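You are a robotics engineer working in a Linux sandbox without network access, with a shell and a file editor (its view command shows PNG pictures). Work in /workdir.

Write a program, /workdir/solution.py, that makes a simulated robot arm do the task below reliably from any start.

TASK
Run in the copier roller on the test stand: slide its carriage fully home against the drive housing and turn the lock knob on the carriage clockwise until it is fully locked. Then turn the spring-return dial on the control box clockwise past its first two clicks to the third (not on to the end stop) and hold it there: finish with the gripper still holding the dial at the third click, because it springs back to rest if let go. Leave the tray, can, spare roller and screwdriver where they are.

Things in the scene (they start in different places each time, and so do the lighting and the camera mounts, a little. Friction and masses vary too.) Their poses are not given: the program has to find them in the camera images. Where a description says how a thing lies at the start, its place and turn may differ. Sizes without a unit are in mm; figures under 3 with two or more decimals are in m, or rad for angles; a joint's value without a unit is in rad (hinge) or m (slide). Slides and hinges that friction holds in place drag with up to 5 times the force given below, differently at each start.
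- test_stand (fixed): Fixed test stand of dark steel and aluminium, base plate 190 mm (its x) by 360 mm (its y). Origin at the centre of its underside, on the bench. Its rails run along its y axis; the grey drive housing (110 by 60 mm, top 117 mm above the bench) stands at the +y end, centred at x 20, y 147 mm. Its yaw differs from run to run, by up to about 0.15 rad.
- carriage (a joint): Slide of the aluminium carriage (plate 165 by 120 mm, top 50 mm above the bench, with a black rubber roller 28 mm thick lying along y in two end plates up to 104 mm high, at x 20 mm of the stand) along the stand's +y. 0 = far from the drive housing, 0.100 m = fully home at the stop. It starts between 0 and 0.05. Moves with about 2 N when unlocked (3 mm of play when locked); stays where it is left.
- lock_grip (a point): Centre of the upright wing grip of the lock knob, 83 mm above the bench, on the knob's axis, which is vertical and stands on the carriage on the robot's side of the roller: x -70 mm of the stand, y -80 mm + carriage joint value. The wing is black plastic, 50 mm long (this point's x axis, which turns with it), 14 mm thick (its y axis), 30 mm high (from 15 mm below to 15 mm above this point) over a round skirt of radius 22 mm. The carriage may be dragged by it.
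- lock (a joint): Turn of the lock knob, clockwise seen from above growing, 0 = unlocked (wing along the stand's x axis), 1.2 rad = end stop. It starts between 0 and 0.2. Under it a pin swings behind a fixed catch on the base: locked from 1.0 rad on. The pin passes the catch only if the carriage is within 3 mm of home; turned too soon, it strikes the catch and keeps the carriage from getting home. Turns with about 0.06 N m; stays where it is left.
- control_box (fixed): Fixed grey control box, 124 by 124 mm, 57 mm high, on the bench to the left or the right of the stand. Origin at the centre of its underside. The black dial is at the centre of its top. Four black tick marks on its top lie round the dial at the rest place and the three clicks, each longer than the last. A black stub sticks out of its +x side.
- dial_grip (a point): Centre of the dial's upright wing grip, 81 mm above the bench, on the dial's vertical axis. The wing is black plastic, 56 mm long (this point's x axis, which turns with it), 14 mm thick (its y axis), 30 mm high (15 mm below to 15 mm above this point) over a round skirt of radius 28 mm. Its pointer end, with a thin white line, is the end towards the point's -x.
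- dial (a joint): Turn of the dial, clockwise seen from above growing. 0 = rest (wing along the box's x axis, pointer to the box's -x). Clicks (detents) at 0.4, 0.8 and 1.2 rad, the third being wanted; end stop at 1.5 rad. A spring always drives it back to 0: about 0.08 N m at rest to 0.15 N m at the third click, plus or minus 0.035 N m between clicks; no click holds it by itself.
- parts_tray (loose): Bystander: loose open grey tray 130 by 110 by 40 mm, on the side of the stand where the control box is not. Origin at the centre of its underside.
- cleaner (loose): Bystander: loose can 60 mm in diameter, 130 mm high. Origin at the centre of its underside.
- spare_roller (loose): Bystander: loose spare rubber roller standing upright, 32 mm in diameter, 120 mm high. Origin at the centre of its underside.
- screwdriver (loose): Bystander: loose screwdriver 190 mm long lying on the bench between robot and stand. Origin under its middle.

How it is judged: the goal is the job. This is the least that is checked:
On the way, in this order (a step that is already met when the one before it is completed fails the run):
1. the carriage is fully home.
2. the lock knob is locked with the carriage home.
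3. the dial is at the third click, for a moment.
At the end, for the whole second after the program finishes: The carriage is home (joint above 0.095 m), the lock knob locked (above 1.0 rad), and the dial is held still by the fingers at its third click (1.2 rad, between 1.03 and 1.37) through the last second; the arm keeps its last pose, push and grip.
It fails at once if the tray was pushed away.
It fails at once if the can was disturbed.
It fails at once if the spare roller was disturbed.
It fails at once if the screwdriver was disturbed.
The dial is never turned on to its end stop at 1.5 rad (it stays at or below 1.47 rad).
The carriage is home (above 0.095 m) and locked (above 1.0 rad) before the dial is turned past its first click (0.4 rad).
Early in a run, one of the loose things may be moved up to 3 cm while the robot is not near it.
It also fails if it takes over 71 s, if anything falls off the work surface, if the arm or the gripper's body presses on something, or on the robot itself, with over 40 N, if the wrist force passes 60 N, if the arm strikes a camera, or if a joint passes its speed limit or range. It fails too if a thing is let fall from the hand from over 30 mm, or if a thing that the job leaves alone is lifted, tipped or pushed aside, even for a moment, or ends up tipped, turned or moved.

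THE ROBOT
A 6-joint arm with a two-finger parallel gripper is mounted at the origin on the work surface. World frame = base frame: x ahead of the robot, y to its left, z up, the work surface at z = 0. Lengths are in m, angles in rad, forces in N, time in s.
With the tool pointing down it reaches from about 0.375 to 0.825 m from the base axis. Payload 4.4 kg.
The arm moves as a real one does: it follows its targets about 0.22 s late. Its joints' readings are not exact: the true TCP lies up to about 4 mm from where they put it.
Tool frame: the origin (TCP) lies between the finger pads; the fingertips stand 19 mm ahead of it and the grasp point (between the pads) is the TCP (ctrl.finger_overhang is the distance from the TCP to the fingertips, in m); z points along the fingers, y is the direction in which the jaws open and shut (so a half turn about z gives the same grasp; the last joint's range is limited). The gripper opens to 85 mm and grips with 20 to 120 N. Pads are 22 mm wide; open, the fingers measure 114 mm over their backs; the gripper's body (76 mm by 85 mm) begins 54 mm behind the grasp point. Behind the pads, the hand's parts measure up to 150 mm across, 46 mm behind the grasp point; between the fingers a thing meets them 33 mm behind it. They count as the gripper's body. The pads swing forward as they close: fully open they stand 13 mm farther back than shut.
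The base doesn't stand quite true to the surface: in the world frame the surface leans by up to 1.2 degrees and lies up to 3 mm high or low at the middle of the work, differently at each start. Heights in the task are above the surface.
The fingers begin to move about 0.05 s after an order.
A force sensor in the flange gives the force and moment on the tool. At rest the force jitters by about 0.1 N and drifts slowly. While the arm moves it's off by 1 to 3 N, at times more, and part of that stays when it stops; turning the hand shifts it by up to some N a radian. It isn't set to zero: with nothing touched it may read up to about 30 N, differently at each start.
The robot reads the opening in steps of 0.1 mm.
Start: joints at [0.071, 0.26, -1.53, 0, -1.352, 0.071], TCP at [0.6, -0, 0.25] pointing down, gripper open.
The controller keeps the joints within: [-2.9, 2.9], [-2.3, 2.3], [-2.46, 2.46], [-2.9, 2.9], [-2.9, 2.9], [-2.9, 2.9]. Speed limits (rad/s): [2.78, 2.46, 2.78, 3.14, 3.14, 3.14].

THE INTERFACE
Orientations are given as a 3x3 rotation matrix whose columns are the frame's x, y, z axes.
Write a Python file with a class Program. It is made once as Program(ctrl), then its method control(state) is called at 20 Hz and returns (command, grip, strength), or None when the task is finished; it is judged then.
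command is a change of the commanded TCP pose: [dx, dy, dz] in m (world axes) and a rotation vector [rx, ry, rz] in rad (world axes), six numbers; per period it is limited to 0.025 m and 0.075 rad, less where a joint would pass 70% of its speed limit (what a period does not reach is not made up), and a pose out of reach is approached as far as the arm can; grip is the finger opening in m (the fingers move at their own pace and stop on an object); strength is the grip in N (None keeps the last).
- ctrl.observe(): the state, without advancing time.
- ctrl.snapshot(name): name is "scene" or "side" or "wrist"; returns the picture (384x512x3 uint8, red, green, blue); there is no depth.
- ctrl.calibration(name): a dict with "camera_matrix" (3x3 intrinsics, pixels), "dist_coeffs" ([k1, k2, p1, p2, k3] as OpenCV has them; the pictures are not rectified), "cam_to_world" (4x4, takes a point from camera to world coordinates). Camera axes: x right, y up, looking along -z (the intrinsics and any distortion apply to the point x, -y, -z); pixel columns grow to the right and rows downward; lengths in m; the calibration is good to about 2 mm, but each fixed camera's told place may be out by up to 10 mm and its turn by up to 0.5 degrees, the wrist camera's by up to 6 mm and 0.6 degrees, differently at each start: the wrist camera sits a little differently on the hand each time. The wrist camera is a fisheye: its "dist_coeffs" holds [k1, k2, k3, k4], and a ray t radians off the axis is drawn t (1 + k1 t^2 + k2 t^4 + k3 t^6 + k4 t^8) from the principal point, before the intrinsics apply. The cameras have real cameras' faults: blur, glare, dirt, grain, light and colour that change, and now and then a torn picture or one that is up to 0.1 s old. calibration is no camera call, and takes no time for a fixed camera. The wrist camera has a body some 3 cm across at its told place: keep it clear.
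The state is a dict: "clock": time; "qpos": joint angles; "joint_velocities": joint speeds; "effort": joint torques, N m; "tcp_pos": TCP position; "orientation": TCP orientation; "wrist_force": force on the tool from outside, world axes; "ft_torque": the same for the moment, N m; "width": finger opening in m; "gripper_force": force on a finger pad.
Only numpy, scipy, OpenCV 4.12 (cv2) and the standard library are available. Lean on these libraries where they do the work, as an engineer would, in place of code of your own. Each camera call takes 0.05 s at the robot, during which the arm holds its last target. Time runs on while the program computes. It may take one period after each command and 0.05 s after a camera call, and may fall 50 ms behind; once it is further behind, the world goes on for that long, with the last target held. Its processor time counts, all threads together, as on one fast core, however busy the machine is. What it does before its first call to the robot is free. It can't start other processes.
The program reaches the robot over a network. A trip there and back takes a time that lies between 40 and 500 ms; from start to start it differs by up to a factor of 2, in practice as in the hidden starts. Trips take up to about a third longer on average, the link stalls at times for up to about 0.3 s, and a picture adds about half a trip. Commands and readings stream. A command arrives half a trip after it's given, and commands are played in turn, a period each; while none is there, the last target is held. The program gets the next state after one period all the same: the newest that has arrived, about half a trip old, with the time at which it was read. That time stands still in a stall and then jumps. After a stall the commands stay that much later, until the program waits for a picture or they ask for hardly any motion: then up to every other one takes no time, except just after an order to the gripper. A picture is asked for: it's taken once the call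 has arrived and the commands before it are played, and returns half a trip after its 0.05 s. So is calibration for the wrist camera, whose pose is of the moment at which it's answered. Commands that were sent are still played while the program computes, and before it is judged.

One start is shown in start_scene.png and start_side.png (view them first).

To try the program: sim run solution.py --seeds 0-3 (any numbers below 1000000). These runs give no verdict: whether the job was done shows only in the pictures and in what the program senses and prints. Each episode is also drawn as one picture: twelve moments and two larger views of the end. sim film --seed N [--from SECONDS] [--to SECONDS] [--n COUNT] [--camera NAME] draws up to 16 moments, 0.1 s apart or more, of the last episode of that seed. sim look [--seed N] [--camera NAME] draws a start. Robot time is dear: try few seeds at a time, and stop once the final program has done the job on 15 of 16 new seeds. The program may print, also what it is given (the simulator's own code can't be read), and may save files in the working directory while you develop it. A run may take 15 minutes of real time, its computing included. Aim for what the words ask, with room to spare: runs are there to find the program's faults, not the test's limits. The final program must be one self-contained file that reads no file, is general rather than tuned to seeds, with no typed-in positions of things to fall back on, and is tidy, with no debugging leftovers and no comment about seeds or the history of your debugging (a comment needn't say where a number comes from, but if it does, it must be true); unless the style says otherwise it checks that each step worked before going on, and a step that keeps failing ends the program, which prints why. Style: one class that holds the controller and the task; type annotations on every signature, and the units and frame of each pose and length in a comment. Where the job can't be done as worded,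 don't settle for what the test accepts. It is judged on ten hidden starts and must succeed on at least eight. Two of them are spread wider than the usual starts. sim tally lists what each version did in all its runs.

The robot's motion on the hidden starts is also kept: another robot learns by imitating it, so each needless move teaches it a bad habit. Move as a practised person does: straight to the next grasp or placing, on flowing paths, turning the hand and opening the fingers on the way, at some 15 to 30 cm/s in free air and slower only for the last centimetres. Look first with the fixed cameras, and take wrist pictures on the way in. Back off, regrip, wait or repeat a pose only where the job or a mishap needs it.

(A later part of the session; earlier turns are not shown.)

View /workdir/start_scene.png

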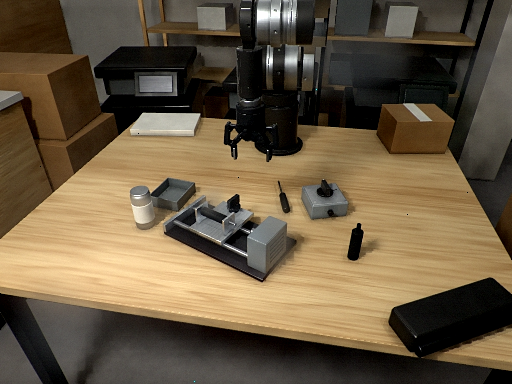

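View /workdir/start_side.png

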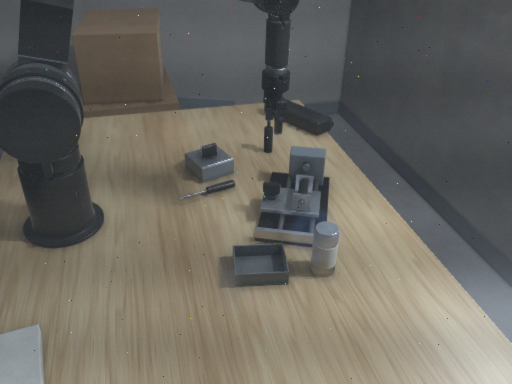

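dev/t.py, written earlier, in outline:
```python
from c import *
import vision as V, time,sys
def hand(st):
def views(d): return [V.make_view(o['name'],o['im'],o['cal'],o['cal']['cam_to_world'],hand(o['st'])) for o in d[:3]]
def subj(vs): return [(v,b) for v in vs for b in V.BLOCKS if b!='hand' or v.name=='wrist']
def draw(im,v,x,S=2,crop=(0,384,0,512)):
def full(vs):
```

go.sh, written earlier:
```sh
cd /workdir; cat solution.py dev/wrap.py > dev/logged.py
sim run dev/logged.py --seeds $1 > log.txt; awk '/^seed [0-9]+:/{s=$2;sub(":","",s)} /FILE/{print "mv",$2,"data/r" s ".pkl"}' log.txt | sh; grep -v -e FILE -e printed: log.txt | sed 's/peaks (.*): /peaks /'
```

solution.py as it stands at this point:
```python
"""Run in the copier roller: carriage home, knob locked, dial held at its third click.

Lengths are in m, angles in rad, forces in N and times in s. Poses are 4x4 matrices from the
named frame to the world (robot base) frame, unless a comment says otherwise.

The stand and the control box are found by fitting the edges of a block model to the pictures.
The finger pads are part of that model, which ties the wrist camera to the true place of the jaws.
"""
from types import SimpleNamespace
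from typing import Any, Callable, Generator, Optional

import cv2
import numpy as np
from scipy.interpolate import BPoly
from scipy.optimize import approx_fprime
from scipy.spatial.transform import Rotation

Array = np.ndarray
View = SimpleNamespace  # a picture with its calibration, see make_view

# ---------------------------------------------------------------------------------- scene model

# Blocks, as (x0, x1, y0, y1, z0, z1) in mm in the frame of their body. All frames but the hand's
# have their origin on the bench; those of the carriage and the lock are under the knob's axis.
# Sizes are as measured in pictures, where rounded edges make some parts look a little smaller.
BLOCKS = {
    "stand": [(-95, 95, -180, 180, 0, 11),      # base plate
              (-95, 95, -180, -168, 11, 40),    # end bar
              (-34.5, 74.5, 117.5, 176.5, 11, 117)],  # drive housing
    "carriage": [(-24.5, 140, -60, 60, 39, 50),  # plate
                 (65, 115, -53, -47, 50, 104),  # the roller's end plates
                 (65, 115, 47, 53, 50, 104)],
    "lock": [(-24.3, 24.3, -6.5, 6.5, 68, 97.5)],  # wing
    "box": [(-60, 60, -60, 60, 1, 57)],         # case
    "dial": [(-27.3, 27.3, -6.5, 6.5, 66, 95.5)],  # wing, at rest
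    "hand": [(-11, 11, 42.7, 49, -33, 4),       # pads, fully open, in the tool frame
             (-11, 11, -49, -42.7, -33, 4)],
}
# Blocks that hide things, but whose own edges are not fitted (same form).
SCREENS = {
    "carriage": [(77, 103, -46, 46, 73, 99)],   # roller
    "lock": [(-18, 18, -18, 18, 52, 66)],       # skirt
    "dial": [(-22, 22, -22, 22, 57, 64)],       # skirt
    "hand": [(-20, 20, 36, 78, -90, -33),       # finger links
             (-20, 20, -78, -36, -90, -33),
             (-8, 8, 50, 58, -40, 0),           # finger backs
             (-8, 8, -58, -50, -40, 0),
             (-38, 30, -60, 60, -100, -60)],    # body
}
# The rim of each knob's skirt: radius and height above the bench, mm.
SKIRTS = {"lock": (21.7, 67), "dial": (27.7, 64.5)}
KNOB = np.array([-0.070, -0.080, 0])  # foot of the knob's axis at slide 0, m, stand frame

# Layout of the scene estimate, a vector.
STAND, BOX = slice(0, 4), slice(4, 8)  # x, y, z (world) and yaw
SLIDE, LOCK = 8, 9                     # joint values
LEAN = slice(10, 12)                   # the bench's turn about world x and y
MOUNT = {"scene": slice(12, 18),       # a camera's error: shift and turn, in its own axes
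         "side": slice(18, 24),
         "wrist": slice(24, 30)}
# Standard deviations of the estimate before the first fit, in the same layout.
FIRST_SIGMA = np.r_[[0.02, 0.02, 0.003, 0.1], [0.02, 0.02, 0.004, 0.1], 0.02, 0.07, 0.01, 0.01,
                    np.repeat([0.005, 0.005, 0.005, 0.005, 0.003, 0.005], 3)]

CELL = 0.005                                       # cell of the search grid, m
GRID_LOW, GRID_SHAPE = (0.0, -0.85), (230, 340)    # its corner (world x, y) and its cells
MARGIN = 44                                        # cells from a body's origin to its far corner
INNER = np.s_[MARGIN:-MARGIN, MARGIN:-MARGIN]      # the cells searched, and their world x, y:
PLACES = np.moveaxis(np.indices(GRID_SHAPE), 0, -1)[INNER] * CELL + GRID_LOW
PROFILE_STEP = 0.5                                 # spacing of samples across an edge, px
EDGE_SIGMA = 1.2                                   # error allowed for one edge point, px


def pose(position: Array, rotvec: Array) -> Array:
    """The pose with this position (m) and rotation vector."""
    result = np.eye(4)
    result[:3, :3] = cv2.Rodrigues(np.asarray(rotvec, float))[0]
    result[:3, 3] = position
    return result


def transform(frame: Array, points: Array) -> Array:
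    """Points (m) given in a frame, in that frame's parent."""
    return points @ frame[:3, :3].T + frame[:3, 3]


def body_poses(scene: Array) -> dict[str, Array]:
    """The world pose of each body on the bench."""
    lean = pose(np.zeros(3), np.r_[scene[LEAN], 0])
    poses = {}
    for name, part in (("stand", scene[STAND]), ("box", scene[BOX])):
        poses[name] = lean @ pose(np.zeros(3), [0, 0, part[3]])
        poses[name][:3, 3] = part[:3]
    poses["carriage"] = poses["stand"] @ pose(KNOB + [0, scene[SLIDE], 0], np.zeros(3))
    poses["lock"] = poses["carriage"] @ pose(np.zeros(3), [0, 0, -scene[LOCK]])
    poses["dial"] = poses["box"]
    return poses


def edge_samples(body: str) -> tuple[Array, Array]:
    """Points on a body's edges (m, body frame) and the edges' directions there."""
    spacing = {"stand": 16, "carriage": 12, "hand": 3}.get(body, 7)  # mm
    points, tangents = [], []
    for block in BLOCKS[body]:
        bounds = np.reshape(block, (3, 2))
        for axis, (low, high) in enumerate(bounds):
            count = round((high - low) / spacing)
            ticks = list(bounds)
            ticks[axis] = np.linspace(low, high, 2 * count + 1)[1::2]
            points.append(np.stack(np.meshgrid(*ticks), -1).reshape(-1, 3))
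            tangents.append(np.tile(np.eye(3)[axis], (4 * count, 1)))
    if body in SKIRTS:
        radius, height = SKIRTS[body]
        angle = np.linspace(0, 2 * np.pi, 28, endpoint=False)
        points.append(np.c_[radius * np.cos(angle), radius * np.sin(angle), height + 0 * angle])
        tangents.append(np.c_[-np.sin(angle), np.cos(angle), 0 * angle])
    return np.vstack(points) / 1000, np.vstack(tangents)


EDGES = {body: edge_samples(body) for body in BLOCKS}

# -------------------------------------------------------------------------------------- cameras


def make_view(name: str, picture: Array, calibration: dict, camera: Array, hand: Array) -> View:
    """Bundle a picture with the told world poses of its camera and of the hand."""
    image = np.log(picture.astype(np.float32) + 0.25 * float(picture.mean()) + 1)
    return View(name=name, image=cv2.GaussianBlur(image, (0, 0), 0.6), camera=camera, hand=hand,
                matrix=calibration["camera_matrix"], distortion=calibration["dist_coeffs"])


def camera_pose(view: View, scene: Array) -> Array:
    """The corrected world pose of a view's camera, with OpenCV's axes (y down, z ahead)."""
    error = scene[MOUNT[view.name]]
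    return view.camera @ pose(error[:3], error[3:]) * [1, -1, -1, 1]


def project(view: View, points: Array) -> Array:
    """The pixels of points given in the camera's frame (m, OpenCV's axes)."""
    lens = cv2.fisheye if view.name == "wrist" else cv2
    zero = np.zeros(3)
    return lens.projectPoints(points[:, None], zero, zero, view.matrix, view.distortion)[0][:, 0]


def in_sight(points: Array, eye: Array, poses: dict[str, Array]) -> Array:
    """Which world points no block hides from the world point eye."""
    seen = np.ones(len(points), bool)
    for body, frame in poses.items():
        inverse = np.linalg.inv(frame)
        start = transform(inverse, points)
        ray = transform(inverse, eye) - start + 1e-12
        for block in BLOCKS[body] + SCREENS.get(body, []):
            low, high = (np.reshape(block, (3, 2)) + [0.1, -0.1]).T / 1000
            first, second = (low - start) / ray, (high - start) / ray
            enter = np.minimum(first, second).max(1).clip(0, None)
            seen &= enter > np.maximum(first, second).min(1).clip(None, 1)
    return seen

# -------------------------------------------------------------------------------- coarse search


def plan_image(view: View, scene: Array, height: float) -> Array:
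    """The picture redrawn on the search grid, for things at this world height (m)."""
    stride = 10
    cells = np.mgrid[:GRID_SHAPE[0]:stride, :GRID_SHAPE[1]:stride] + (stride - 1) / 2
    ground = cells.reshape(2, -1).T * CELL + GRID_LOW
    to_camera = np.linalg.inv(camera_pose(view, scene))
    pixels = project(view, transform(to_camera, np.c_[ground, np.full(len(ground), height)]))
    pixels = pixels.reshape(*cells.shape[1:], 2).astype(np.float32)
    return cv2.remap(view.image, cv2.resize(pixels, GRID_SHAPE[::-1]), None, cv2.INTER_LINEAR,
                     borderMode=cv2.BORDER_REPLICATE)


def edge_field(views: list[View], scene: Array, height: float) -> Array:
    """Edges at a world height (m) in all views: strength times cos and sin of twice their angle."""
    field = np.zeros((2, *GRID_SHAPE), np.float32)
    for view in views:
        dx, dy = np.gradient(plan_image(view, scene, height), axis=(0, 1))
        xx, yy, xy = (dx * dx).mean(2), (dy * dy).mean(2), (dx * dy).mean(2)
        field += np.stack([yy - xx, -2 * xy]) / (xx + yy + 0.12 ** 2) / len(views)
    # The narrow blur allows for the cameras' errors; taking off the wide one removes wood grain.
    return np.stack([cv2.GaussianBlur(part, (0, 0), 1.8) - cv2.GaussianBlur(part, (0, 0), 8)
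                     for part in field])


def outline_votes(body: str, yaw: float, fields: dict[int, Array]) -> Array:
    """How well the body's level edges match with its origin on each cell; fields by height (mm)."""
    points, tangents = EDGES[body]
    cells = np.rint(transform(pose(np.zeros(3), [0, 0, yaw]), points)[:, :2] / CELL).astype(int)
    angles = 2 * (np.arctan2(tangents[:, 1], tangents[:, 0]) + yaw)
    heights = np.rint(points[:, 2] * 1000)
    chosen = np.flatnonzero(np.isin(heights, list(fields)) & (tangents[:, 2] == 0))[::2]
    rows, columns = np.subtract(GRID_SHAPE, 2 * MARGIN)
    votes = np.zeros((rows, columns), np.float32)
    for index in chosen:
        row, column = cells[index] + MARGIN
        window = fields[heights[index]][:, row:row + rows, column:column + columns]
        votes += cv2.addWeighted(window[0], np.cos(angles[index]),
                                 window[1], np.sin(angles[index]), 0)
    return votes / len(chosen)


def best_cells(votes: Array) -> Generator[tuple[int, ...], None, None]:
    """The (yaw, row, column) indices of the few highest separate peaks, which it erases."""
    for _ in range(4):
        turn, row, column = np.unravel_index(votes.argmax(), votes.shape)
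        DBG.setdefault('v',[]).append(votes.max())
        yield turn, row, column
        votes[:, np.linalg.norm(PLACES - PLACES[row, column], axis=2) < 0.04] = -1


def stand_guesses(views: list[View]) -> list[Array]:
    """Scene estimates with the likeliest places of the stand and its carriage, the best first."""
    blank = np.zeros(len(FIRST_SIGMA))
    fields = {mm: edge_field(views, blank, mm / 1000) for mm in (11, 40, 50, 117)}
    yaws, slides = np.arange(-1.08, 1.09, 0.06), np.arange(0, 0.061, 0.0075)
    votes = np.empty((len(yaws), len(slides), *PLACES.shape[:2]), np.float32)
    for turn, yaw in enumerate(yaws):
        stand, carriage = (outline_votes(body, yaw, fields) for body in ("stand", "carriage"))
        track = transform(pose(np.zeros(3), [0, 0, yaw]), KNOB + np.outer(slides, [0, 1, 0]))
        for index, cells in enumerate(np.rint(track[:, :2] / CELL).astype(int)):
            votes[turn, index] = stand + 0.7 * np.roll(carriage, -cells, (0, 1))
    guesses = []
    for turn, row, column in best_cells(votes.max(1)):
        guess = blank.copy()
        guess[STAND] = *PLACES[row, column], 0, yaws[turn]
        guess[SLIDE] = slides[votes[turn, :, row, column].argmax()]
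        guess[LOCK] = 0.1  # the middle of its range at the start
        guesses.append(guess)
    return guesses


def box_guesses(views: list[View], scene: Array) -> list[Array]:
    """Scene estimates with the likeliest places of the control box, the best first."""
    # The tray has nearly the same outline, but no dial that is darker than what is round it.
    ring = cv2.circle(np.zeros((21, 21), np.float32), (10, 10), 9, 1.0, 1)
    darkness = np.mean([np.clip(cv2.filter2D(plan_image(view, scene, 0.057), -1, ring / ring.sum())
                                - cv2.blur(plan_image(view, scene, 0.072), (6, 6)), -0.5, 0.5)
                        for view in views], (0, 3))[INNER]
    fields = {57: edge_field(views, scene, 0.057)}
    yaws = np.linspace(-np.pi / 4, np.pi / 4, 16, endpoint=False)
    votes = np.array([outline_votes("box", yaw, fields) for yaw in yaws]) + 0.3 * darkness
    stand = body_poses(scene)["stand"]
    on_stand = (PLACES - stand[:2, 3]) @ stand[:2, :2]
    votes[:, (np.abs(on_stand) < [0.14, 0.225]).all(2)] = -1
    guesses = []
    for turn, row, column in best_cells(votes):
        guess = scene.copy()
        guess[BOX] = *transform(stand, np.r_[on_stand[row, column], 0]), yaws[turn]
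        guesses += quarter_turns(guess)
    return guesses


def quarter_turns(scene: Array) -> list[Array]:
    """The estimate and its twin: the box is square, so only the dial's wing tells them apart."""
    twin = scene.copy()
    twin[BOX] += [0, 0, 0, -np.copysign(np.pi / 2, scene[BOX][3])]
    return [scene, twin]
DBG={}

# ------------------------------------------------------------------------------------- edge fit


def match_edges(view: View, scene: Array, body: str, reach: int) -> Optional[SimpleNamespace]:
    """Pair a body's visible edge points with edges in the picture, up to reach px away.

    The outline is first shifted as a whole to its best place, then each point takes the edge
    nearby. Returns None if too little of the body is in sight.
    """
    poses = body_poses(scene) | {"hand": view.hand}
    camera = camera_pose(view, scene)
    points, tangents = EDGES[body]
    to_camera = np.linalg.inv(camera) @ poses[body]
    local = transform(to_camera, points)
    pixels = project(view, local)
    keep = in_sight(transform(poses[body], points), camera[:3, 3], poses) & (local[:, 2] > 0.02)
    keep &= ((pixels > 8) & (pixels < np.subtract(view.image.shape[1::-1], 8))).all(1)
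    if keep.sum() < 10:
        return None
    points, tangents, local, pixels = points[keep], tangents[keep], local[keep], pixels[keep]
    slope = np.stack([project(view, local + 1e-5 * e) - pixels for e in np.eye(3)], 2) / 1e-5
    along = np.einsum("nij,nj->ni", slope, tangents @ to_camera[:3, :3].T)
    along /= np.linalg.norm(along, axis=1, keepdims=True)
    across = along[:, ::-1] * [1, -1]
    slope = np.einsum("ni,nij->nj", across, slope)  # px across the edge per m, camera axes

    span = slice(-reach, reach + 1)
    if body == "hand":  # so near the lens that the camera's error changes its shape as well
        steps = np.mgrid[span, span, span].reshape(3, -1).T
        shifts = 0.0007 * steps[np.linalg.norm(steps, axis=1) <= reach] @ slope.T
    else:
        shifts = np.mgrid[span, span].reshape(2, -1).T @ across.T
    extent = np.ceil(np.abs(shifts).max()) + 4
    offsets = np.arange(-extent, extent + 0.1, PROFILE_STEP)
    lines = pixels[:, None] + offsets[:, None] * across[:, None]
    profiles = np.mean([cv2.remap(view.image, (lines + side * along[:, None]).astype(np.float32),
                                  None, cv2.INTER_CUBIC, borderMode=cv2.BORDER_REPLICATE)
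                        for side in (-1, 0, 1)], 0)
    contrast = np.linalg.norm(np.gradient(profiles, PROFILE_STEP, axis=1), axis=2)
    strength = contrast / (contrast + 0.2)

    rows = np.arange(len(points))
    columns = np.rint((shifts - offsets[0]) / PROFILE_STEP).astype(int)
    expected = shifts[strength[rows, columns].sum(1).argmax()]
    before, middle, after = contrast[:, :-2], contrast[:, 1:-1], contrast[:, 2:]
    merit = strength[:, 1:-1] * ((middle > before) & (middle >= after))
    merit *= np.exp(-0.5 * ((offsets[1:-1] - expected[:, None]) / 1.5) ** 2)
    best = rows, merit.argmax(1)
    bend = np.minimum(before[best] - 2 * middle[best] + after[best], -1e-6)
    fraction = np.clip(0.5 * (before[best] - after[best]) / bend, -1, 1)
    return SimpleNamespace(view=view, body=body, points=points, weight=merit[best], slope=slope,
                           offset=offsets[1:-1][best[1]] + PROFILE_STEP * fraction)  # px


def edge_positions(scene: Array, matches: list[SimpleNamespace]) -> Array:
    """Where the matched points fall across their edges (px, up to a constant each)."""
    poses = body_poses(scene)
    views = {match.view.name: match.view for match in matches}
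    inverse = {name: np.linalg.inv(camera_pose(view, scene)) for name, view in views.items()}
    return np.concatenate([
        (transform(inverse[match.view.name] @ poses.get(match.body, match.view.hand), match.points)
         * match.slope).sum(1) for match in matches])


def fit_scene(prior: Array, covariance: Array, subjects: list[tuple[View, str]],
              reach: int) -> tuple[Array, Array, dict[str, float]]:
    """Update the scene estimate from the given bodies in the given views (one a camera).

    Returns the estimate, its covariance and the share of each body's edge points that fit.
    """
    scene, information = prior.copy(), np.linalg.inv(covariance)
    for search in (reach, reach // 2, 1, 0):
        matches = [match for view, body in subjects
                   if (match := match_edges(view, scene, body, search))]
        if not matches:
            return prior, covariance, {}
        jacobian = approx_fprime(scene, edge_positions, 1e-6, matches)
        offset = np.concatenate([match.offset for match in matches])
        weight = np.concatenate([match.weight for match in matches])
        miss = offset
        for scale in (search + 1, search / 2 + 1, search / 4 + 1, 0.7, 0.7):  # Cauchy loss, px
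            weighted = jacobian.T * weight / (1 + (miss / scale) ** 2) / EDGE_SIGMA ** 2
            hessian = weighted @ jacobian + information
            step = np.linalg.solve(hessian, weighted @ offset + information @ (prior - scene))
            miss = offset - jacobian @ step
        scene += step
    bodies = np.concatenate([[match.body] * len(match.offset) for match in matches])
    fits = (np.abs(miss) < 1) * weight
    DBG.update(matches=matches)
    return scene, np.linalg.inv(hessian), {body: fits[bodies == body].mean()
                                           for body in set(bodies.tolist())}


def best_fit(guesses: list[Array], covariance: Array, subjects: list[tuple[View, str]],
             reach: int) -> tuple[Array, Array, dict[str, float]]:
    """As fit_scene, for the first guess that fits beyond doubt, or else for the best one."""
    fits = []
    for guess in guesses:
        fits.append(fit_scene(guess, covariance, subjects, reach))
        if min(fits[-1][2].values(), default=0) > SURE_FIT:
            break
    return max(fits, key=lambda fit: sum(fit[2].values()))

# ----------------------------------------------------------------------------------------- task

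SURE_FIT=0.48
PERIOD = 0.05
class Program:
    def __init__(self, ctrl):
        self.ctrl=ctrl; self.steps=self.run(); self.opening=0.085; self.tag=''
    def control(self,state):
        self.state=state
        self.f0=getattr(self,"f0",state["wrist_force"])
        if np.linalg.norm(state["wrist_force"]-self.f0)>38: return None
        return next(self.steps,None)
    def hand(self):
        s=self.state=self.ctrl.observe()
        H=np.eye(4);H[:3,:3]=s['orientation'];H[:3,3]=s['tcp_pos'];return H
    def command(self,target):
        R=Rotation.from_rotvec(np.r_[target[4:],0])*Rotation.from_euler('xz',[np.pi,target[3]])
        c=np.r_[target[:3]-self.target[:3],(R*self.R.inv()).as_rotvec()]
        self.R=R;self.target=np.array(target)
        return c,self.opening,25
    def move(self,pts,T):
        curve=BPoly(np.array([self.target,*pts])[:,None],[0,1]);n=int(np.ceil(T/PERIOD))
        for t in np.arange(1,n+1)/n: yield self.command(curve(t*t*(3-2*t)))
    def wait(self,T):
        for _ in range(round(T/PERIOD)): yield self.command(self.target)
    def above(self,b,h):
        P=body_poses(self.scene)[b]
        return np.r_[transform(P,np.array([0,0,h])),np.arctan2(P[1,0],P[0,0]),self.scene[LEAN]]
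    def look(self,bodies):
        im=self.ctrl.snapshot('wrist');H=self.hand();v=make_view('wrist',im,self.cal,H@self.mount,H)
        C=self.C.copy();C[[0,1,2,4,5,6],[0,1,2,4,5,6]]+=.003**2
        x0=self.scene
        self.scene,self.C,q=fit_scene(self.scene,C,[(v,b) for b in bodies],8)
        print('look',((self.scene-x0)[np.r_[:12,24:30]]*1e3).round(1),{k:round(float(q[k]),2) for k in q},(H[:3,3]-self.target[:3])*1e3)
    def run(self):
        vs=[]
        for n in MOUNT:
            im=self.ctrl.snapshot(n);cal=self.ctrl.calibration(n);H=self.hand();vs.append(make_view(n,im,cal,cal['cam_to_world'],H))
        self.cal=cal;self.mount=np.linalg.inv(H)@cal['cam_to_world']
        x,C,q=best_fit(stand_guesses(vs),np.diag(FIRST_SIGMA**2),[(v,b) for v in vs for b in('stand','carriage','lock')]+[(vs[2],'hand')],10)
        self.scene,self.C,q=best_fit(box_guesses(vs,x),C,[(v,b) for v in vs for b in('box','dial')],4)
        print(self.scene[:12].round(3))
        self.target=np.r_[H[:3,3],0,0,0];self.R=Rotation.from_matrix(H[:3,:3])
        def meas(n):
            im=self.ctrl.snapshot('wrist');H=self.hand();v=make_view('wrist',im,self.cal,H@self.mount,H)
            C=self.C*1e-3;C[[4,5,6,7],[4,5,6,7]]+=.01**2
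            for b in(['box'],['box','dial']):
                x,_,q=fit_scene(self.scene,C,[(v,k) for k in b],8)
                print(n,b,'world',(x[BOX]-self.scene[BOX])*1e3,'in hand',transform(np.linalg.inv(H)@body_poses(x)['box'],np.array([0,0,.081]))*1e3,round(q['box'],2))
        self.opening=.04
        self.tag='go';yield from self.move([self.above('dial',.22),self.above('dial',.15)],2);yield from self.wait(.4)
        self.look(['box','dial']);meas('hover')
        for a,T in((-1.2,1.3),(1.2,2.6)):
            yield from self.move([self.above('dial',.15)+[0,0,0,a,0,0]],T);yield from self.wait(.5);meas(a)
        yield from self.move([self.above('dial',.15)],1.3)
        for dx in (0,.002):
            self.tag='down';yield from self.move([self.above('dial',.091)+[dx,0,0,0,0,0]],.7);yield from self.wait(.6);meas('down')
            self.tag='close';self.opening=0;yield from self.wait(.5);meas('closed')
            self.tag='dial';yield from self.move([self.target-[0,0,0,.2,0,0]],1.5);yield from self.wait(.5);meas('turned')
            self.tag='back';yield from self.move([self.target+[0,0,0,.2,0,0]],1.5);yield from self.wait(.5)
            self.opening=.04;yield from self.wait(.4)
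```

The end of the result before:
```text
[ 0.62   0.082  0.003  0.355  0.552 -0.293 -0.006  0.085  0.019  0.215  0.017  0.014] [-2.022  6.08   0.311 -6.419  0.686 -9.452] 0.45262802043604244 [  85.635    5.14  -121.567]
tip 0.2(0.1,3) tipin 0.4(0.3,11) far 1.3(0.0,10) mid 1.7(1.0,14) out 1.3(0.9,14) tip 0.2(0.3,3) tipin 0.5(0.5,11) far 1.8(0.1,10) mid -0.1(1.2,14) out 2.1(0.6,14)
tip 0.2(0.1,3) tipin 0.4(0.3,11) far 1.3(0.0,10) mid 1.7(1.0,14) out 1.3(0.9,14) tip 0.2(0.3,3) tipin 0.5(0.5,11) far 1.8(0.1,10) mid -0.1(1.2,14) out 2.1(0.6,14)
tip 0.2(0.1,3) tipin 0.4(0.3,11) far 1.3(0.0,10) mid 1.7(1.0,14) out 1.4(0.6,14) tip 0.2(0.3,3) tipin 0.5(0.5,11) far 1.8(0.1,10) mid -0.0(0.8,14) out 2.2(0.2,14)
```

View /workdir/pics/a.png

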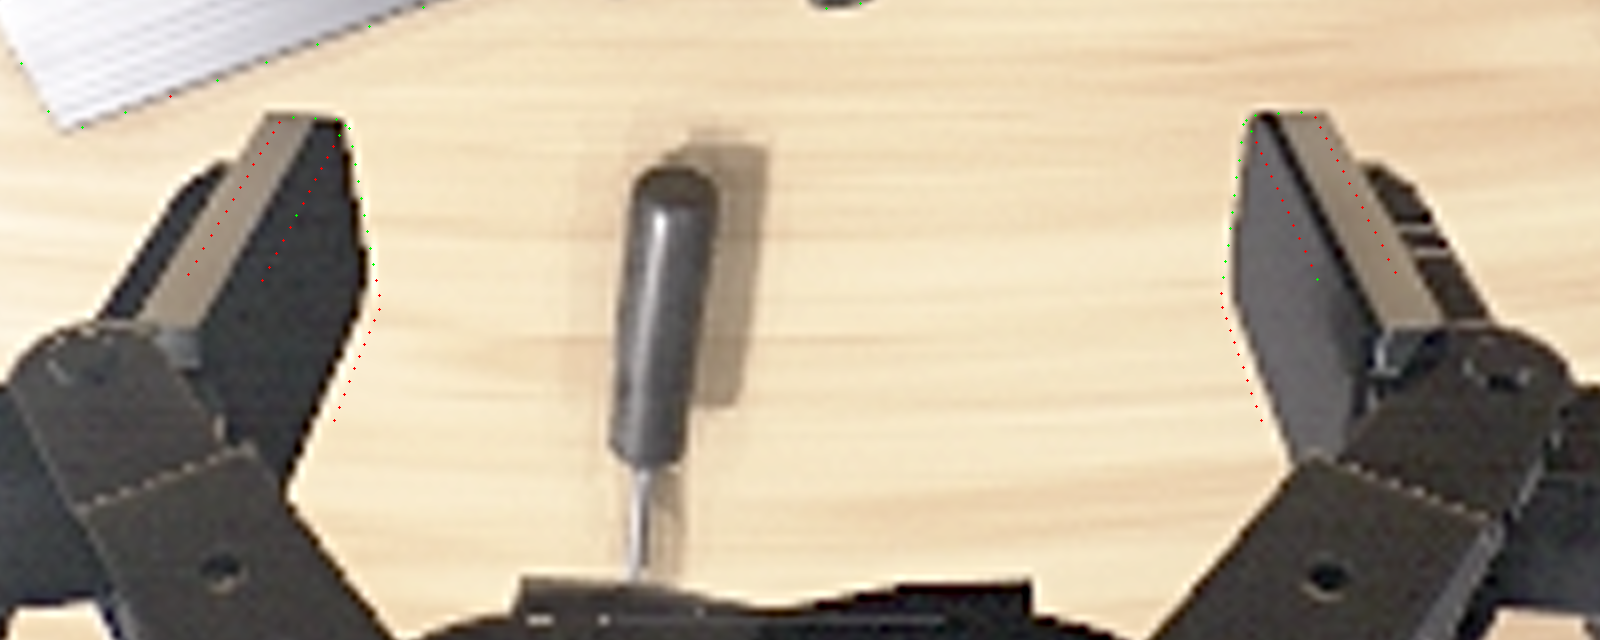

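```bash
cd /workdir; cat > dev/e2.py <<'E'
from t import *
from scipy.optimize import least_squares
x=np.load('data/x0.npy');d=load(0);vs=[views(d)[2],views(d[3:])[2]];v=vs[0]
M=np.linalg.inv(V.camera_pose(v,x))@v.hand
def bp(u,X): return np.r_[X,least_squares(lambda q:V.project(v,V.transform(M,np.array([[X,*q]])/1e3))[0]-(np.array(u)/8-.5+[150,225]),[1,1.]).x]
segs=[(11,[(274,114),(336,118)],[(1318,114),(1260,114)]),(None,None,None),(-11,[(366,295),(297,460)],[(1235,304),(1290,448)]),(11,[(310,127),(203,320)],[(1282,124),(1383,319)]),(11,[(264,121),(155,302)],[(1328,122),(1428,309)])]
S=[]
for X,l,r in segs:
    if X is None: S.append(np.array([[9,43.1,6],[-9,43.1,6.]]));continue
    a=np.array([[bp(u,X) for u in k] for k in(l,r)]);a[...,1]=abs(a[...,1]);S.append(a.mean(0))
for i,s in enumerate(S):
    ax=2 if i==0 else 1
    for it in range(4):
        t=np.linspace(0,1,15);P=s[0]+t[:,None]*(s[1]-s[0]);T=np.tile((s[1]-s[0])/np.linalg.norm(s[1]-s[0]),(15,1));o=[]
        for sg in(1,-1):
            V.EDGES['hand']=(P*[1,sg,1]/1e3,T*[1,sg,1]);V.in_sight=lambda p,*a:np.ones(len(p),bool)
            for w in vs:
                m=V.match_edges(w,x,'hand',0);o.append(m.offset/(m.slope@M[:3,:3])[:,ax]*1e3*(sg if ax==1 else 1))
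        c=np.polyfit(t,np.mean(o,0),1);s[:,ax]+=np.polyval(c,[0,1])
    print(s.round(1).tolist(),np.mean(o,1),np.std(o,1))
E
python3 dev/e2.py
```

```text
[[11.0, 50.3, 6.7], [11.0, 44.2, 6.3]] [-0.209 -0.204  0.206  0.199] [0.263 0.264 0.306 0.307]
[[9.0, 43.0, 6.0], [-9.0, 43.4, 6.0]] [-0.075 -0.072  0.073  0.074] [0.167 0.169 0.149 0.148]
[[-11.0, 44.3, 6.4], [-11.0, 44.3, -18.1]] [-0.271 -0.269  0.275  0.271] [0.055 0.056 0.087 0.085]
[[11.0, 45.9, 4.2], [11.0, 46.1, -27.0]] [ 0.009  0.003 -0.008 -0.002] [0.043 0.038 0.051 0.045]
[[11.0, 51.3, 4.6], [11.0, 51.7, -25.7]] [-0.26  -0.25   0.128  0.13 ] [0.139 0.131 0.086 0.088]
```

```bash
cd /workdir; python3 - <<'E'
import re
s=open('dev/vision.py').read()
s=re.sub(r'.*DBG.*\n','',s)
a=s.index('# Blocks, as');b=s.index('# The rim of each')
s=s[:a]+'''# Blocks, as (x0, x1, y0, y1, z0, z1) in mm in the frame of their body. These frames have their
# origin on the bench; those of the carriage and the lock are under the knob's axis. Sizes are as
# measured in pictures, where rounded edges make some parts look a little smaller.
BLOCKS = {
    "stand": [(-95, 95, -180, 180, 0, 11),            # base plate
              (-95, 95, -180, -168, 11, 40),          # end bar
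              (-34.5, 74.5, 117.5, 176.5, 11, 117)],  # drive housing
    "carriage": [(-24.5, 140, -60, 60, 39, 50),       # plate
                 (65, 115, -53, -47, 50, 104),        # the roller's end plates
                 (65, 115, 47, 53, 50, 104)],
    "lock": [(-24.3, 24.3, -6.5, 6.5, 68, 97.5)],     # wing
    "box": [(-60, 60, -60, 60, 1, 57)],               # case
    "dial": [(-27.3, 27.3, -6.5, 6.5, 66, 95.5)],     # wing, at rest
}
# Blocks that hide things, but whose own edges are not fitted (same form). The hand's frame is the
# tool frame; a finger's has its origin at the tip of the pad's face, y outward, z as the tool's.
FINGER = [(-12, 12, 0, 14, -38, 1), (-20, 20, -7, 35, -95, -38)]
SCREENS = {
    "carriage": [(77, 103, -46, 46, 73, 99)],         # roller
    "lock": [(-18, 18, -18, 18, 52, 66)],             # skirt
    "dial": [(-22, 22, -22, 22, 57, 64)],             # skirt
    "hand": [(-38, 30, -60, 60, -100, -60)],          # the gripper's body
    "left finger": FINGER,
    "right finger": FINGER,
}
# The lines of a fully open pad as the wrist camera sees them: end points, mm, tool frame.
PAD_LINES = np.array([[(11, 50.3, 6.7), (11, 44.2, 6.3)],
                      [(9, 43.0, 6), (-9, 43.4, 6)],
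                      [(-11, 44.3, 6), (-11, 44.3, -18)],
                      [(11, 45.9, 4), (11, 46.1, -27)],
                      [(11, 51.3, 4), (11, 51.7, -26)]])
'''+s[b:]
s=s.replace(', "hand": 2}','}')
s=s.replace('''EDGES = {body: edge_samples(body) for body in BLOCKS}
''','''def pad_samples() -> tuple[Array, Array]:
    """Points on the lines of both open pads (m, tool frame) and the lines' directions there."""
    starts, ends = np.concatenate([PAD_LINES, PAD_LINES * [1, -1, 1]]).swapaxes(0, 1) / 1000
    tangents = (ends - starts) / np.linalg.norm(ends - starts, axis=1, keepdims=True)
    return np.linspace(starts, ends, 9).reshape(-1, 3), np.tile(tangents, (9, 1))


EDGES = {body: edge_samples(body) for body in BLOCKS} | {"hand": pad_samples()}
''')
a=s.index('def make_view');b=s.index('def camera_pose')
s=s[:a]+'''def make_view(name: str, picture: Array, calibration: dict, hand: Array, width: float) -> View:
    """Bundle a picture with its calibration, the tool's world pose and the jaws' opening (m)."""
    image = np.log(picture.astype(np.float32) + 0.25 * float(picture.mean()) + 1)
    tip = 0.019 - 0.013 * (width / WIDE_OPEN) ** 2  # the pads swing back as they open
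    gripper = {"hand": hand,
               "right finger": hand @ pose([0, width / 2, tip], np.zeros(3)),
               "left finger": hand @ pose([0, -width / 2, tip], [0, 0, np.pi])}
    return View(name=name, image=cv2.GaussianBlur(image, (0, 0), 0.6), gripper=gripper,
                camera=calibration["cam_to_world"], matrix=calibration["camera_matrix"],
                distortion=calibration["dist_coeffs"])


'''+s[b:]
s=s.replace('BLOCKS[body] + SCREENS.get','BLOCKS.get(body, []) + SCREENS.get')
s=s.replace('body_poses(scene) | {"hand": view.hand}','body_poses(scene) | view.gripper')
s=s.replace('''    keep = in_sight(transform(poses[body], points), camera[:3, 3], poses) & (local[:, 2] > 0.02)
    keep &= ((pixels > 8) & (pixels < np.subtract(view.image.shape[1::-1], 8))).all(1)
''','''    keep = ((pixels > 8) & (pixels < np.subtract(view.image.shape[1::-1], 8))).all(1)
    keep &= local[:, 2] > 0.02
    if body != "hand":
        keep &= in_sight(transform(poses[body], points), camera[:3, 3], poses)
''')
a=s.index('    return np.concatenate([\n        (transform(inverse');b=s.index('def fit_scene')
s=s[:a]+'''    positions = []
    for match in matches:
        to_camera = inverse[match.view.name] @ (poses | match.view.gripper)[match.body]
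        positions.append((transform(to_camera, match.points) * match.slope).sum(1))
    return np.concatenate(positions)


'''+s[b:]
s=s.replace("and the share of each body's edge points that fit.","and for each body a score of its fit, from 0 to 1.")
s=s.replace('''View = SimpleNamespace  # a picture with its calibration, see make_view
''','''View = SimpleNamespace  # a picture with its calibration, see make_view
Command = tuple[Array, float, float]
Steps = Generator[Command, None, None]  # a part of the task: one command a period
''')
s=s.replace('''one edge point, px
''','''one edge point, px
POOR_FIT, SURE_FIT = 0.33, 0.48                    # scores of a fit, see fit_scene
''')
s=s.replace('''\n# ---------------------------------------------------------------------------------- scene model''','''
# ------------------------------------------------------------------------------------- settings

PERIOD = 0.05
ATTEMPTS = 3
HOME = 0.100                          # the carriage's stop, m along the stand's y
LOCK_FREE, LOCK_STOP = 0.15, 1.2      # the knob's pin is clear of the catch; the knob's end stop
THIRD_CLICK = 1.2
GRIP_HEIGHT = {"lock": 0.093, "dial": 0.091}  # TCP above the bench, m: tips 6 mm over the skirt
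LOOK_HEIGHT = 0.150                   # TCP above the bench for the picture on the way in, m
WIDE_OPEN, AJAR = 0.085, 0.040        # openings of the jaws, m
GRIP_FORCE = {"lock": 25.0, "dial": 40.0}
FREE_SPEED, NEAR_SPEED = 0.28, 0.11   # m/s
TURN_SPEED = 1.1                      # rad/s
LAST_JOINT_RANGE = 2.8                # rad, with a margin
SENSOR_LEVER = 0.2                    # from the force sensor to the pads, m
FORCE_LIMIT = 45.0                    # the hand lets go above this
TWIST_LIMIT = 2.5                     # likewise, N m

# ---------------------------------------------------------------------------------- scene model''')
s+='''

def best_fit(guesses: list[Array], covariance: Array, subjects: list[tuple[View, str]],
             reach: int) -> tuple[Array, Array]:
    """The estimate and covariance from the first guess that fits beyond doubt, else the best."""
    fits = []
    for guess in guesses:
        fits.append(fit_scene(guess, covariance, subjects, reach))
        if min(fits[-1][2].values(), default=0) > SURE_FIT:
            break
    scene, covariance, scores = max(fits, key=lambda fit: sum(fit[2].values()))
    if sum(scores.values()) <= POOR_FIT * len(scores):
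        raise RuntimeError(f"the {subjects[0][1]} was not recognised in the pictures")
    return scene, covariance

# ----------------------------------------------------------------------------------------- task


class Program:
    """The controller and the task. A step that fails raises RuntimeError.

    A target of the hand is a vector: the TCP's world x, y, z (m), the hand's yaw about the bench's
    normal and that normal's lean about world x and y (rad). The hand points down the normal.
    """

    def __init__(self, ctrl: Any) -> None:
        self.ctrl = ctrl
        self.state = ctrl.observe()
        self.fresh = True  # whether the state is newer than the last one, so the link is not stalled
        self.rotation = Rotation.from_matrix(self.state["orientation"])  # as commanded, world
        self.target = np.r_[self.state["tcp_pos"], self.rotation.as_euler("ZYX")[0], 0, 0]
        self.give = np.zeros(3)  # added to the target's position to ease side loads, m, world
        self.position = self.target[:3].copy()  # as commanded, m, world
        self.opening, self.strength = WIDE_OPEN, GRIP_FORCE["lock"]
        self.unloaded = self.state  # the state in which the force sensor counts as zero
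        self.scene = np.zeros(len(FIRST_SIGMA))
        self.covariance = np.diag(FIRST_SIGMA ** 2)
        self.calibrations: dict[str, dict] = {}
        self.wrist_mount = np.eye(4)  # told pose of the wrist camera in the tool frame
        self.steps = self.run()

    def control(self, state: dict) -> Optional[Command]:
        self.fresh = state["clock"] > self.state["clock"]
        self.state = state
        return next(self.steps, None)

    def run(self) -> Steps:
        try:
            for step in (self.survey, self.home_and_lock, self.grasp_dial):
                yield from self.attempt(step)
            yield from self.turn_dial()
            print("Done: carriage home and locked, dial held at its third click.")
        except RuntimeError as failure:
            print(f"Giving up: {failure}.")
            yield from self.release()

    def attempt(self, step: Callable[[], Steps]) -> Steps:
        """Do a step; if it fails, let go and try it again, a few times."""
        for _ in range(ATTEMPTS - 1):
            try:
                return (yield from step())
            except RuntimeError as failure:
                print(f"Trying again: {failure}.")
                yield from self.release()
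        yield from step()

    # ---- the steps of the job

    def survey(self) -> Steps:
        """Find the stand and the box from the start pose, with all three cameras."""
        self.calibrations = {name: self.ctrl.calibration(name) for name in MOUNT}
        self.wrist_mount = np.linalg.inv(self.hand()) @ self.calibrations["wrist"]["cam_to_world"]
        views = [self.take_view(name) for name in MOUNT]
        subjects = [(view, body) for view in views for body in ("stand", "carriage", "lock")]
        scene, covariance = best_fit(stand_guesses(views), np.diag(FIRST_SIGMA ** 2),
                                     subjects + [(views[-1], "hand")], 10)
        subjects = [(view, body) for view in views for body in ("box", "dial")]
        self.scene, self.covariance = best_fit(box_guesses(views, scene), covariance, subjects, 4)
        yield self.command()

    def home_and_lock(self) -> Steps:
        """In one grasp of the knob, drag the carriage home and turn the knob to its stop."""
        yield from self.move([self.over("lock", LOOK_HEIGHT)], FREE_SPEED)
        yield from self.settle(0.006)
        self.look_at_stand(drift=0.002)
        yield from self.grasp("lock")
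        yield from self.slide_home()

        # Aimed a little past the stop, which the pads and the last joint take up.
        self.scene[LOCK] = LOCK_STOP
        locked = self.target.copy()
        locked[3] = self.over("lock", 0)[3] - 0.025
        yield from self.move([locked], NEAR_SPEED)
        if not (yield from self.wait_until(lambda: abs(self.yaw_lag()) < 0.04, 1.5)):
            raise RuntimeError("the knob did not turn to its stop")
        yield from self.release()

        # Seen with the hand turned, the stand also shows where the hand's true axis lies.
        moved = [SLIDE, LOCK, MOUNT["wrist"].start + 1]
        self.covariance[moved, moved] += np.square([0.005, 0.1, 0.0015])
        self.look_at_stand(drift=0.0004)
        if self.scene[SLIDE] < HOME - 0.004 or self.scene[LOCK] < LOCK_STOP - 0.12:
            raise RuntimeError(f"not locked: the carriage is at {self.scene[SLIDE]:.3f} m "
                               f"and the knob at {self.scene[LOCK]:.2f} rad")

    def slide_home(self) -> Steps:
        """Drag the carriage to just short of its stop, then creep on until the stop is felt."""
        rail = body_poses(self.scene)["stand"][:3, 1]
        self.scene[[SLIDE, LOCK]] = HOME, min(self.scene[LOCK], LOCK_FREE)
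        home = self.over("lock", GRIP_HEIGHT["lock"])
        yield from self.move([home - np.r_[0.002 * rail, 0, 0, 0]], NEAR_SPEED)
        drag = np.inf
        while (self.target - home)[:3] @ rail < 0.010:
            resistance = -self.force() @ rail
            drag = min(drag, max(resistance, 2.0))
            remaining = (home[:3] - self.state["tcp_pos"]) @ rail
            if resistance > drag + 5 and remaining < 0.004:
                self.target[:3] -= 0.0006 * rail  # what was commanded before the stop was felt
                return
            if self.fresh:
                self.target[:3] += np.clip(remaining, 0.0018, 0.004) * PERIOD * rail
            yield self.command()
        raise RuntimeError("the carriage's stop was not felt")

    def grasp_dial(self) -> Steps:
        """Arc over the stand to the dial, look at it on the way down and grasp it."""
        hover = self.over("dial", LOOK_HEIGHT)
        way = np.r_[(hover - self.target)[:2], 0, 0, 0, 0]
        distance, up = np.linalg.norm(way), np.eye(6)[2]
        if distance > 0.05:
            # The picture is taken a little short of the dial, so the base joint need not reverse.
            hover -= 0.012 * way / distance
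            yield from self.move([self.target + 0.17 * up, hover + 0.07 * up, hover], FREE_SPEED)
        else:
            yield from self.move([hover], FREE_SPEED)
        yield from self.settle(0.006)
        self.look(quarter_turns(self.scene), BOX, ["box", "dial"], drift=0.003)
        yield from self.grasp("dial")

    def turn_dial(self) -> Steps:
        """Turn the dial to the third click. It is heavily damped, so its drag sets the pace."""
        goal, rate, regrips = self.target[3] - THIRD_CLICK, 0.1, 0
        while self.target[3] > goal:
            if np.linalg.norm(self.force()) > FORCE_LIMIT - 7 and regrips < ATTEMPTS:
                regrips += 1
                yield from self.regrip()
            rate = np.clip(rate + 0.5 * (1.0 - self.twist()) * PERIOD, 0.08, 0.36)
            remaining = self.target[3] - goal
            self.target[3] = max(goal, self.target[3] - min(rate, 0.08 + 4 * remaining) * PERIOD)
            yield self.command()
        still = yield from self.wait_until(
            lambda: abs(self.yaw_lag()) < 0.02 and self.twist() < 0.35, 3.0)
        if not (still and self.holding_wing() and self.twist() > 0.03):
            raise RuntimeError("the dial's spring is not felt at the third click")

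    # ---- gripping

    def grasp(self, knob: str) -> Steps:
        """Come down on a knob's wing, narrowing the jaws on the way, and grip it."""
        self.opening, self.strength, self.unloaded = AJAR, GRIP_FORCE[knob], self.state
        height = GRIP_HEIGHT[knob]
        yield from self.move([self.over(knob, height + 0.035), self.over(knob, height)], NEAR_SPEED)
        yield from self.settle(0.0015)
        if np.linalg.norm(self.force()) > 10:
            raise RuntimeError(f"the fingers met something on the way to the {knob}")
        yield from self.close()

    def close(self) -> Steps:
        self.opening = 0.0
        if not (yield from self.wait_until(self.holding_wing, 1.5)):
            raise RuntimeError("the fingers did not close on the wing")

    def release(self, opening: float = AJAR) -> Steps:
        """Let go, opening the jaws at least so far (m), and stop pushing."""
        if self.opening < opening:
            self.target[:3], self.give = self.state["tcp_pos"], np.zeros(3)
            self.opening = opening
        yield from self.wait_until(lambda: self.state["width"] > 0.018, 1.5)

    def regrip(self) -> Steps:
        """Shed the load of a grasp that is off the dial's axis."""
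        print("Regripping: the side load on the dial is high.")
        side = self.force()[:2]
        yield from self.release(0.020)
        self.target[:2] += side * 3e-5  # the gripping arm yields about so far, m per N
        yield from self.settle(0.0006)
        yield from self.close()

    def holding_wing(self) -> bool:
        return 0.010 < self.state["width"] < 0.016 and self.state["gripper_force"] > 15

    # ---- sensing

    def hand(self) -> Array:
        """The tool's world pose, as read."""
        return pose(self.state["tcp_pos"], Rotation.from_matrix(self.state["orientation"]).as_rotvec())

    def yaw_lag(self) -> float:
        """How far the hand has yet to turn about world z."""
        return (self.rotation * Rotation.from_matrix(self.state["orientation"]).inv()).as_rotvec()[2]

    def force(self) -> Array:
        """The force on the pads, world axes. Its level part is from the moment, which drifts less."""
        moment = self.state["ft_torque"] - self.unloaded["ft_torque"]
        lift = self.state["wrist_force"][2] - self.unloaded["wrist_force"][2]
        return np.array([-moment[1] / SENSOR_LEVER, moment[0] / SENSOR_LEVER, lift])

    def twist(self) -> float:
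        """The moment (N m) that resists a clockwise turn of the hand."""
        return self.state["ft_torque"][2] - self.unloaded["ft_torque"][2]

    def take_view(self, name: str) -> View:
        picture = self.ctrl.snapshot(name)
        self.state = self.ctrl.observe()
        calibration = self.calibrations[name]
        if name == "wrist":
            calibration = calibration | {"cam_to_world": self.hand() @ self.wrist_mount}
        return make_view(name, picture, calibration, self.hand(), self.state["width"])

    def look_at_stand(self, drift: float) -> None:
        pads = ["hand"] if self.opening == WIDE_OPEN else []
        self.look([self.scene], STAND, ["stand", "carriage", "lock"] + pads, drift)

    def look(self, guesses: list[Array], part: slice, bodies: list[str], drift: float) -> None:
        """Refine the estimate with a wrist picture, taking a second one if the first is bad.

        drift is how far (m) the arm's own error may have changed since the part was last seen.
        """
        place = part.start + np.arange(3)
        self.covariance[place, place] += drift ** 2
        for last in (False, True):
            view = self.take_view("wrist")
            try:
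                self.scene, self.covariance = best_fit(guesses, self.covariance,
                                                       [(view, body) for body in bodies], 8)
                return
            except RuntimeError:
                if last:
                    raise

    # ---- moving

    def over(self, knob: str, height: float) -> Array:
        """The target on a knob's axis at a height (m) above the bench, the pads along its wing."""
        frame = body_poses(self.scene)[knob]
        position = transform(frame, np.array([0, 0, height]))
        yaw = np.arctan2(frame[1, 0], frame[0, 0])
        if knob == "dial":  # grasp it the other way round if the last joint could not turn it
            swing = np.arctan2(*position[1::-1]) - np.arctan2(*self.state["tcp_pos"][1::-1])
            turn = yaw - THIRD_CLICK - self.target[3] + self.yaw_lag()
            if self.state["qpos"][5] + swing - turn > LAST_JOINT_RANGE:
                self.scene[BOX] += [0, 0, 0, np.pi]
            yaw = self.scene[BOX][3]
        return np.r_[position, yaw, self.scene[LEAN]]

    def move(self, targets: list[Array], speed: float) -> Steps:
        """Follow the Bezier curve with these control points at speed (m/s), easing in and out."""
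        curve = BPoly(np.array([self.target, *targets])[:, None], [0, 1])
        knots = np.linspace(0, 1, 100)
        legs = np.diff(curve(knots), axis=0)
        durations = np.maximum(np.linalg.norm(legs[:, :3], axis=1) / speed,
                               np.abs(legs[:, 3]) / TURN_SPEED)
        times = np.r_[0, np.cumsum(durations)]
        pace = np.convolve(np.ones(int(times[-1] / PERIOD) + 1), np.hanning(11)[1:-1])
        for target in curve(np.interp(np.cumsum(pace) / pace.sum() * times[-1], times, knots)):
            self.target = target
            yield self.command()

    def settle(self, tolerance: float) -> Steps:
        """Let the arm catch up with its target, to within a tolerance (m)."""
        yield from self.wait_until(
            lambda: np.linalg.norm(self.position - self.state["tcp_pos"]) < tolerance
            and abs(self.yaw_lag()) < 0.03, 1.0)

    def wait_until(self, met: Callable[[], bool], timeout: float) -> Generator[Command, None, bool]:
        """Hold the target until a condition is met; returns whether it was met in time."""
        deadline = self.state["clock"] + timeout
        while not met() and self.state["clock"] < deadline:
            yield self.command()
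        return met()

    def command(self) -> Command:
        """The command that leads to the target. While gripping, the hand yields to side loads."""
        if self.opening == 0 and self.fresh:
            force = self.force()
            if np.linalg.norm(force) > FORCE_LIMIT or abs(self.twist()) > TWIST_LIMIT:
                raise RuntimeError("the load on the hand grew too high")
            side = np.linalg.norm(force[:2])
            if side > 12:
                self.give[:2] += force[:2] * (1 - 12 / side) * 1.5e-4 * PERIOD  # m/s per N
        position = self.target[:3] + self.give
        rotation = (Rotation.from_rotvec(np.r_[self.target[4:], 0])
                    * Rotation.from_euler("xz", [np.pi, self.target[3]]))
        change = np.r_[position - self.position, (rotation * self.rotation.inv()).as_rotvec()]
        self.position, self.rotation = position, rotation
        return change, self.opening, self.strength
'''
# the choice of the dial grasp is made once, outside over()
a=s.index('        frame = body_poses(self.scene)[knob]');b=s.index('    def move(')
s=s[:a]+'''        position = transform(body_poses(self.scene)[knob], np.array([0, 0, height]))
        yaw = self.scene[BOX][3] if knob == "dial" else self.scene[STAND][3] - self.scene[LOCK]
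        return np.r_[position, yaw, self.scene[LEAN]]

    def choose_dial_grasp(self, margin: float) -> None:
        """Take the wing the other way round if the last joint would end so near its limit (rad)."""
        x, y, _, yaw = self.scene[BOX]
        swing = np.arctan2(y, x) - np.arctan2(self.target[1], self.target[0])
        turn = yaw - THIRD_CLICK - self.target[3]
        if self.state["qpos"][5] + swing - turn > LAST_JOINT_LIMIT - margin:
            self.scene[BOX] += [0, 0, 0, np.pi]

'''+s[b:]
s=s.replace('LAST_JOINT_RANGE = 2.8                # rad, with a margin','LAST_JOINT_LIMIT = 2.9')
s=s.replace('''        hover = self.over("dial", LOOK_HEIGHT)
''','''        self.choose_dial_grasp(margin=0.15)
        hover = self.over("dial", LOOK_HEIGHT)
''').replace('''        yield from self.grasp("dial")
''','''        self.choose_dial_grasp(margin=0.05)
        if abs(self.scene[BOX][3] - self.target[3]) > 0.3:
            raise RuntimeError("the dial's wing does not lie as it seemed from afar")
        yield from self.grasp("dial")
''')
open('solution.py','w').write(s)
E
cat > dev/s.py <<'E'
import pickle,sys,numpy as np,itertools
np.set_printoptions(precision=1,suppress=True,linewidth=200)
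for k in sys.argv[1:]:
    D=pickle.load(open(f'/workdir/data/r{k}.pkl','rb'));L=D['log'];f0=L[0][1]['wrist_force'];m0=L[0][1]['ft_torque'];print('== seed',k,'fits',len(D['fits']))
    for n,p,x,q in D['fits']:
        if n>3 and min(q.values())>.25: print('  v',n,'dS',(x-p)[:3]*1e3,'dB',(x-p)[4:8]*1e3,'dM',(x-p)[24:27]*1e3,'slide %.1f lock %.3f'%(x[8]*1e3,x[9]),' '.join('%s %.2f'%(b[:2],q[b]) for b in sorted(q)))
    o=[]
    for tag,g in itertools.groupby(L,lambda l:l[0]):
        g=list(g);M=np.array([l[1]['ft_torque']-m0 for l in g]);Z=np.array([l[1]['wrist_force'][2]-f0[2] for l in g])
        o.append('%s %.1fs'%('/'.join(t[:5] for t in tag.split('/')[-2:]),len(g)*.05)+(' [%d,%d,%.2f]'%(np.hypot(*M[:,:2].T).max()/.2,abs(Z).max(),M[:,2].max()) if max(l[1]['gripper_force'] for l in g)>1 else ''))
    print('  ','; '.join(o[1:-1]));s=L[-1][1];R=s['orientation'];x=max([f for f in D['fits'] if f[0]==D['fits'][-1][0]],key=lambda f:sum(f[3].values()))[2]
    print('   end dial %.3f twist %.2f q6 %.2f stand %.2f %.2f %.2f box %.2f %.2f %.2f'%((x[7]-np.arctan2(R[1,0],R[0,0]))%np.pi,(s['ft_torque']-m0)[2],s['qpos'][5],*x[[0,1,3,4,5,7]]))
E
sh dev/go.sh 0-1; python3 dev/s.py 0 1
```

```text
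seed 0: stopped at 5.79 s: the force at the wrist passed 60 N (5.79 s, 0.84 s of it while the program computed)
  peaks {'wrist_N': 61.58, 'joint_speed': 0.14}
seed 1: stopped at 5.20 s: the force at the wrist passed 60 N (5.2 s, 0.45 s of it while the program computed)
  peaks {'wrist_N': 62.2, 'joint_speed': 0.23}
seed 0 drawn, picture: /workdir/pics/film_19_0.png
seed 1 drawn, picture: /workdir/pics/film_19_1.png
2 run
== seed 0 fits 10
  v 4 dS [-0.4 -0.4  0.2] dB [ 0.1 -0.2  0.3  0.1] dM [-0.1  0.1  0.4] slide 18.6 lock 0.194 ca 0.57 ha 0.78 lo 0.68 st 0.56
   home_/move 0.8s; settl/wait_ 0.4s; grasp/move 1.0s; settl/wait_ 0.4s; close/wait_ 0.5s
   end dial 3.064 twist -0.04 q6 -0.10 stand 0.62 0.08 0.36 box 0.55 -0.29 0.08
== seed 1 fits 3
  v 4 dS [ 0.7 -0.8 -0.3] dB [0.5 0.4 0.2 0.5] dM [ 0.1 -0.1  0.4] slide 35.8 lock 0.130 ca 0.61 ha 0.73 lo 0.56 st 0.57
   home_/move 1.1s; settl/wait_ 0.4s; grasp/move 1.0s; settl/wait_ 0.3s; close/wait_ 0.4s
   end dial 2.969 twist 0.22 q6 -0.01 stand 0.51 0.15 0.39 box 0.57 -0.33 0.09
```

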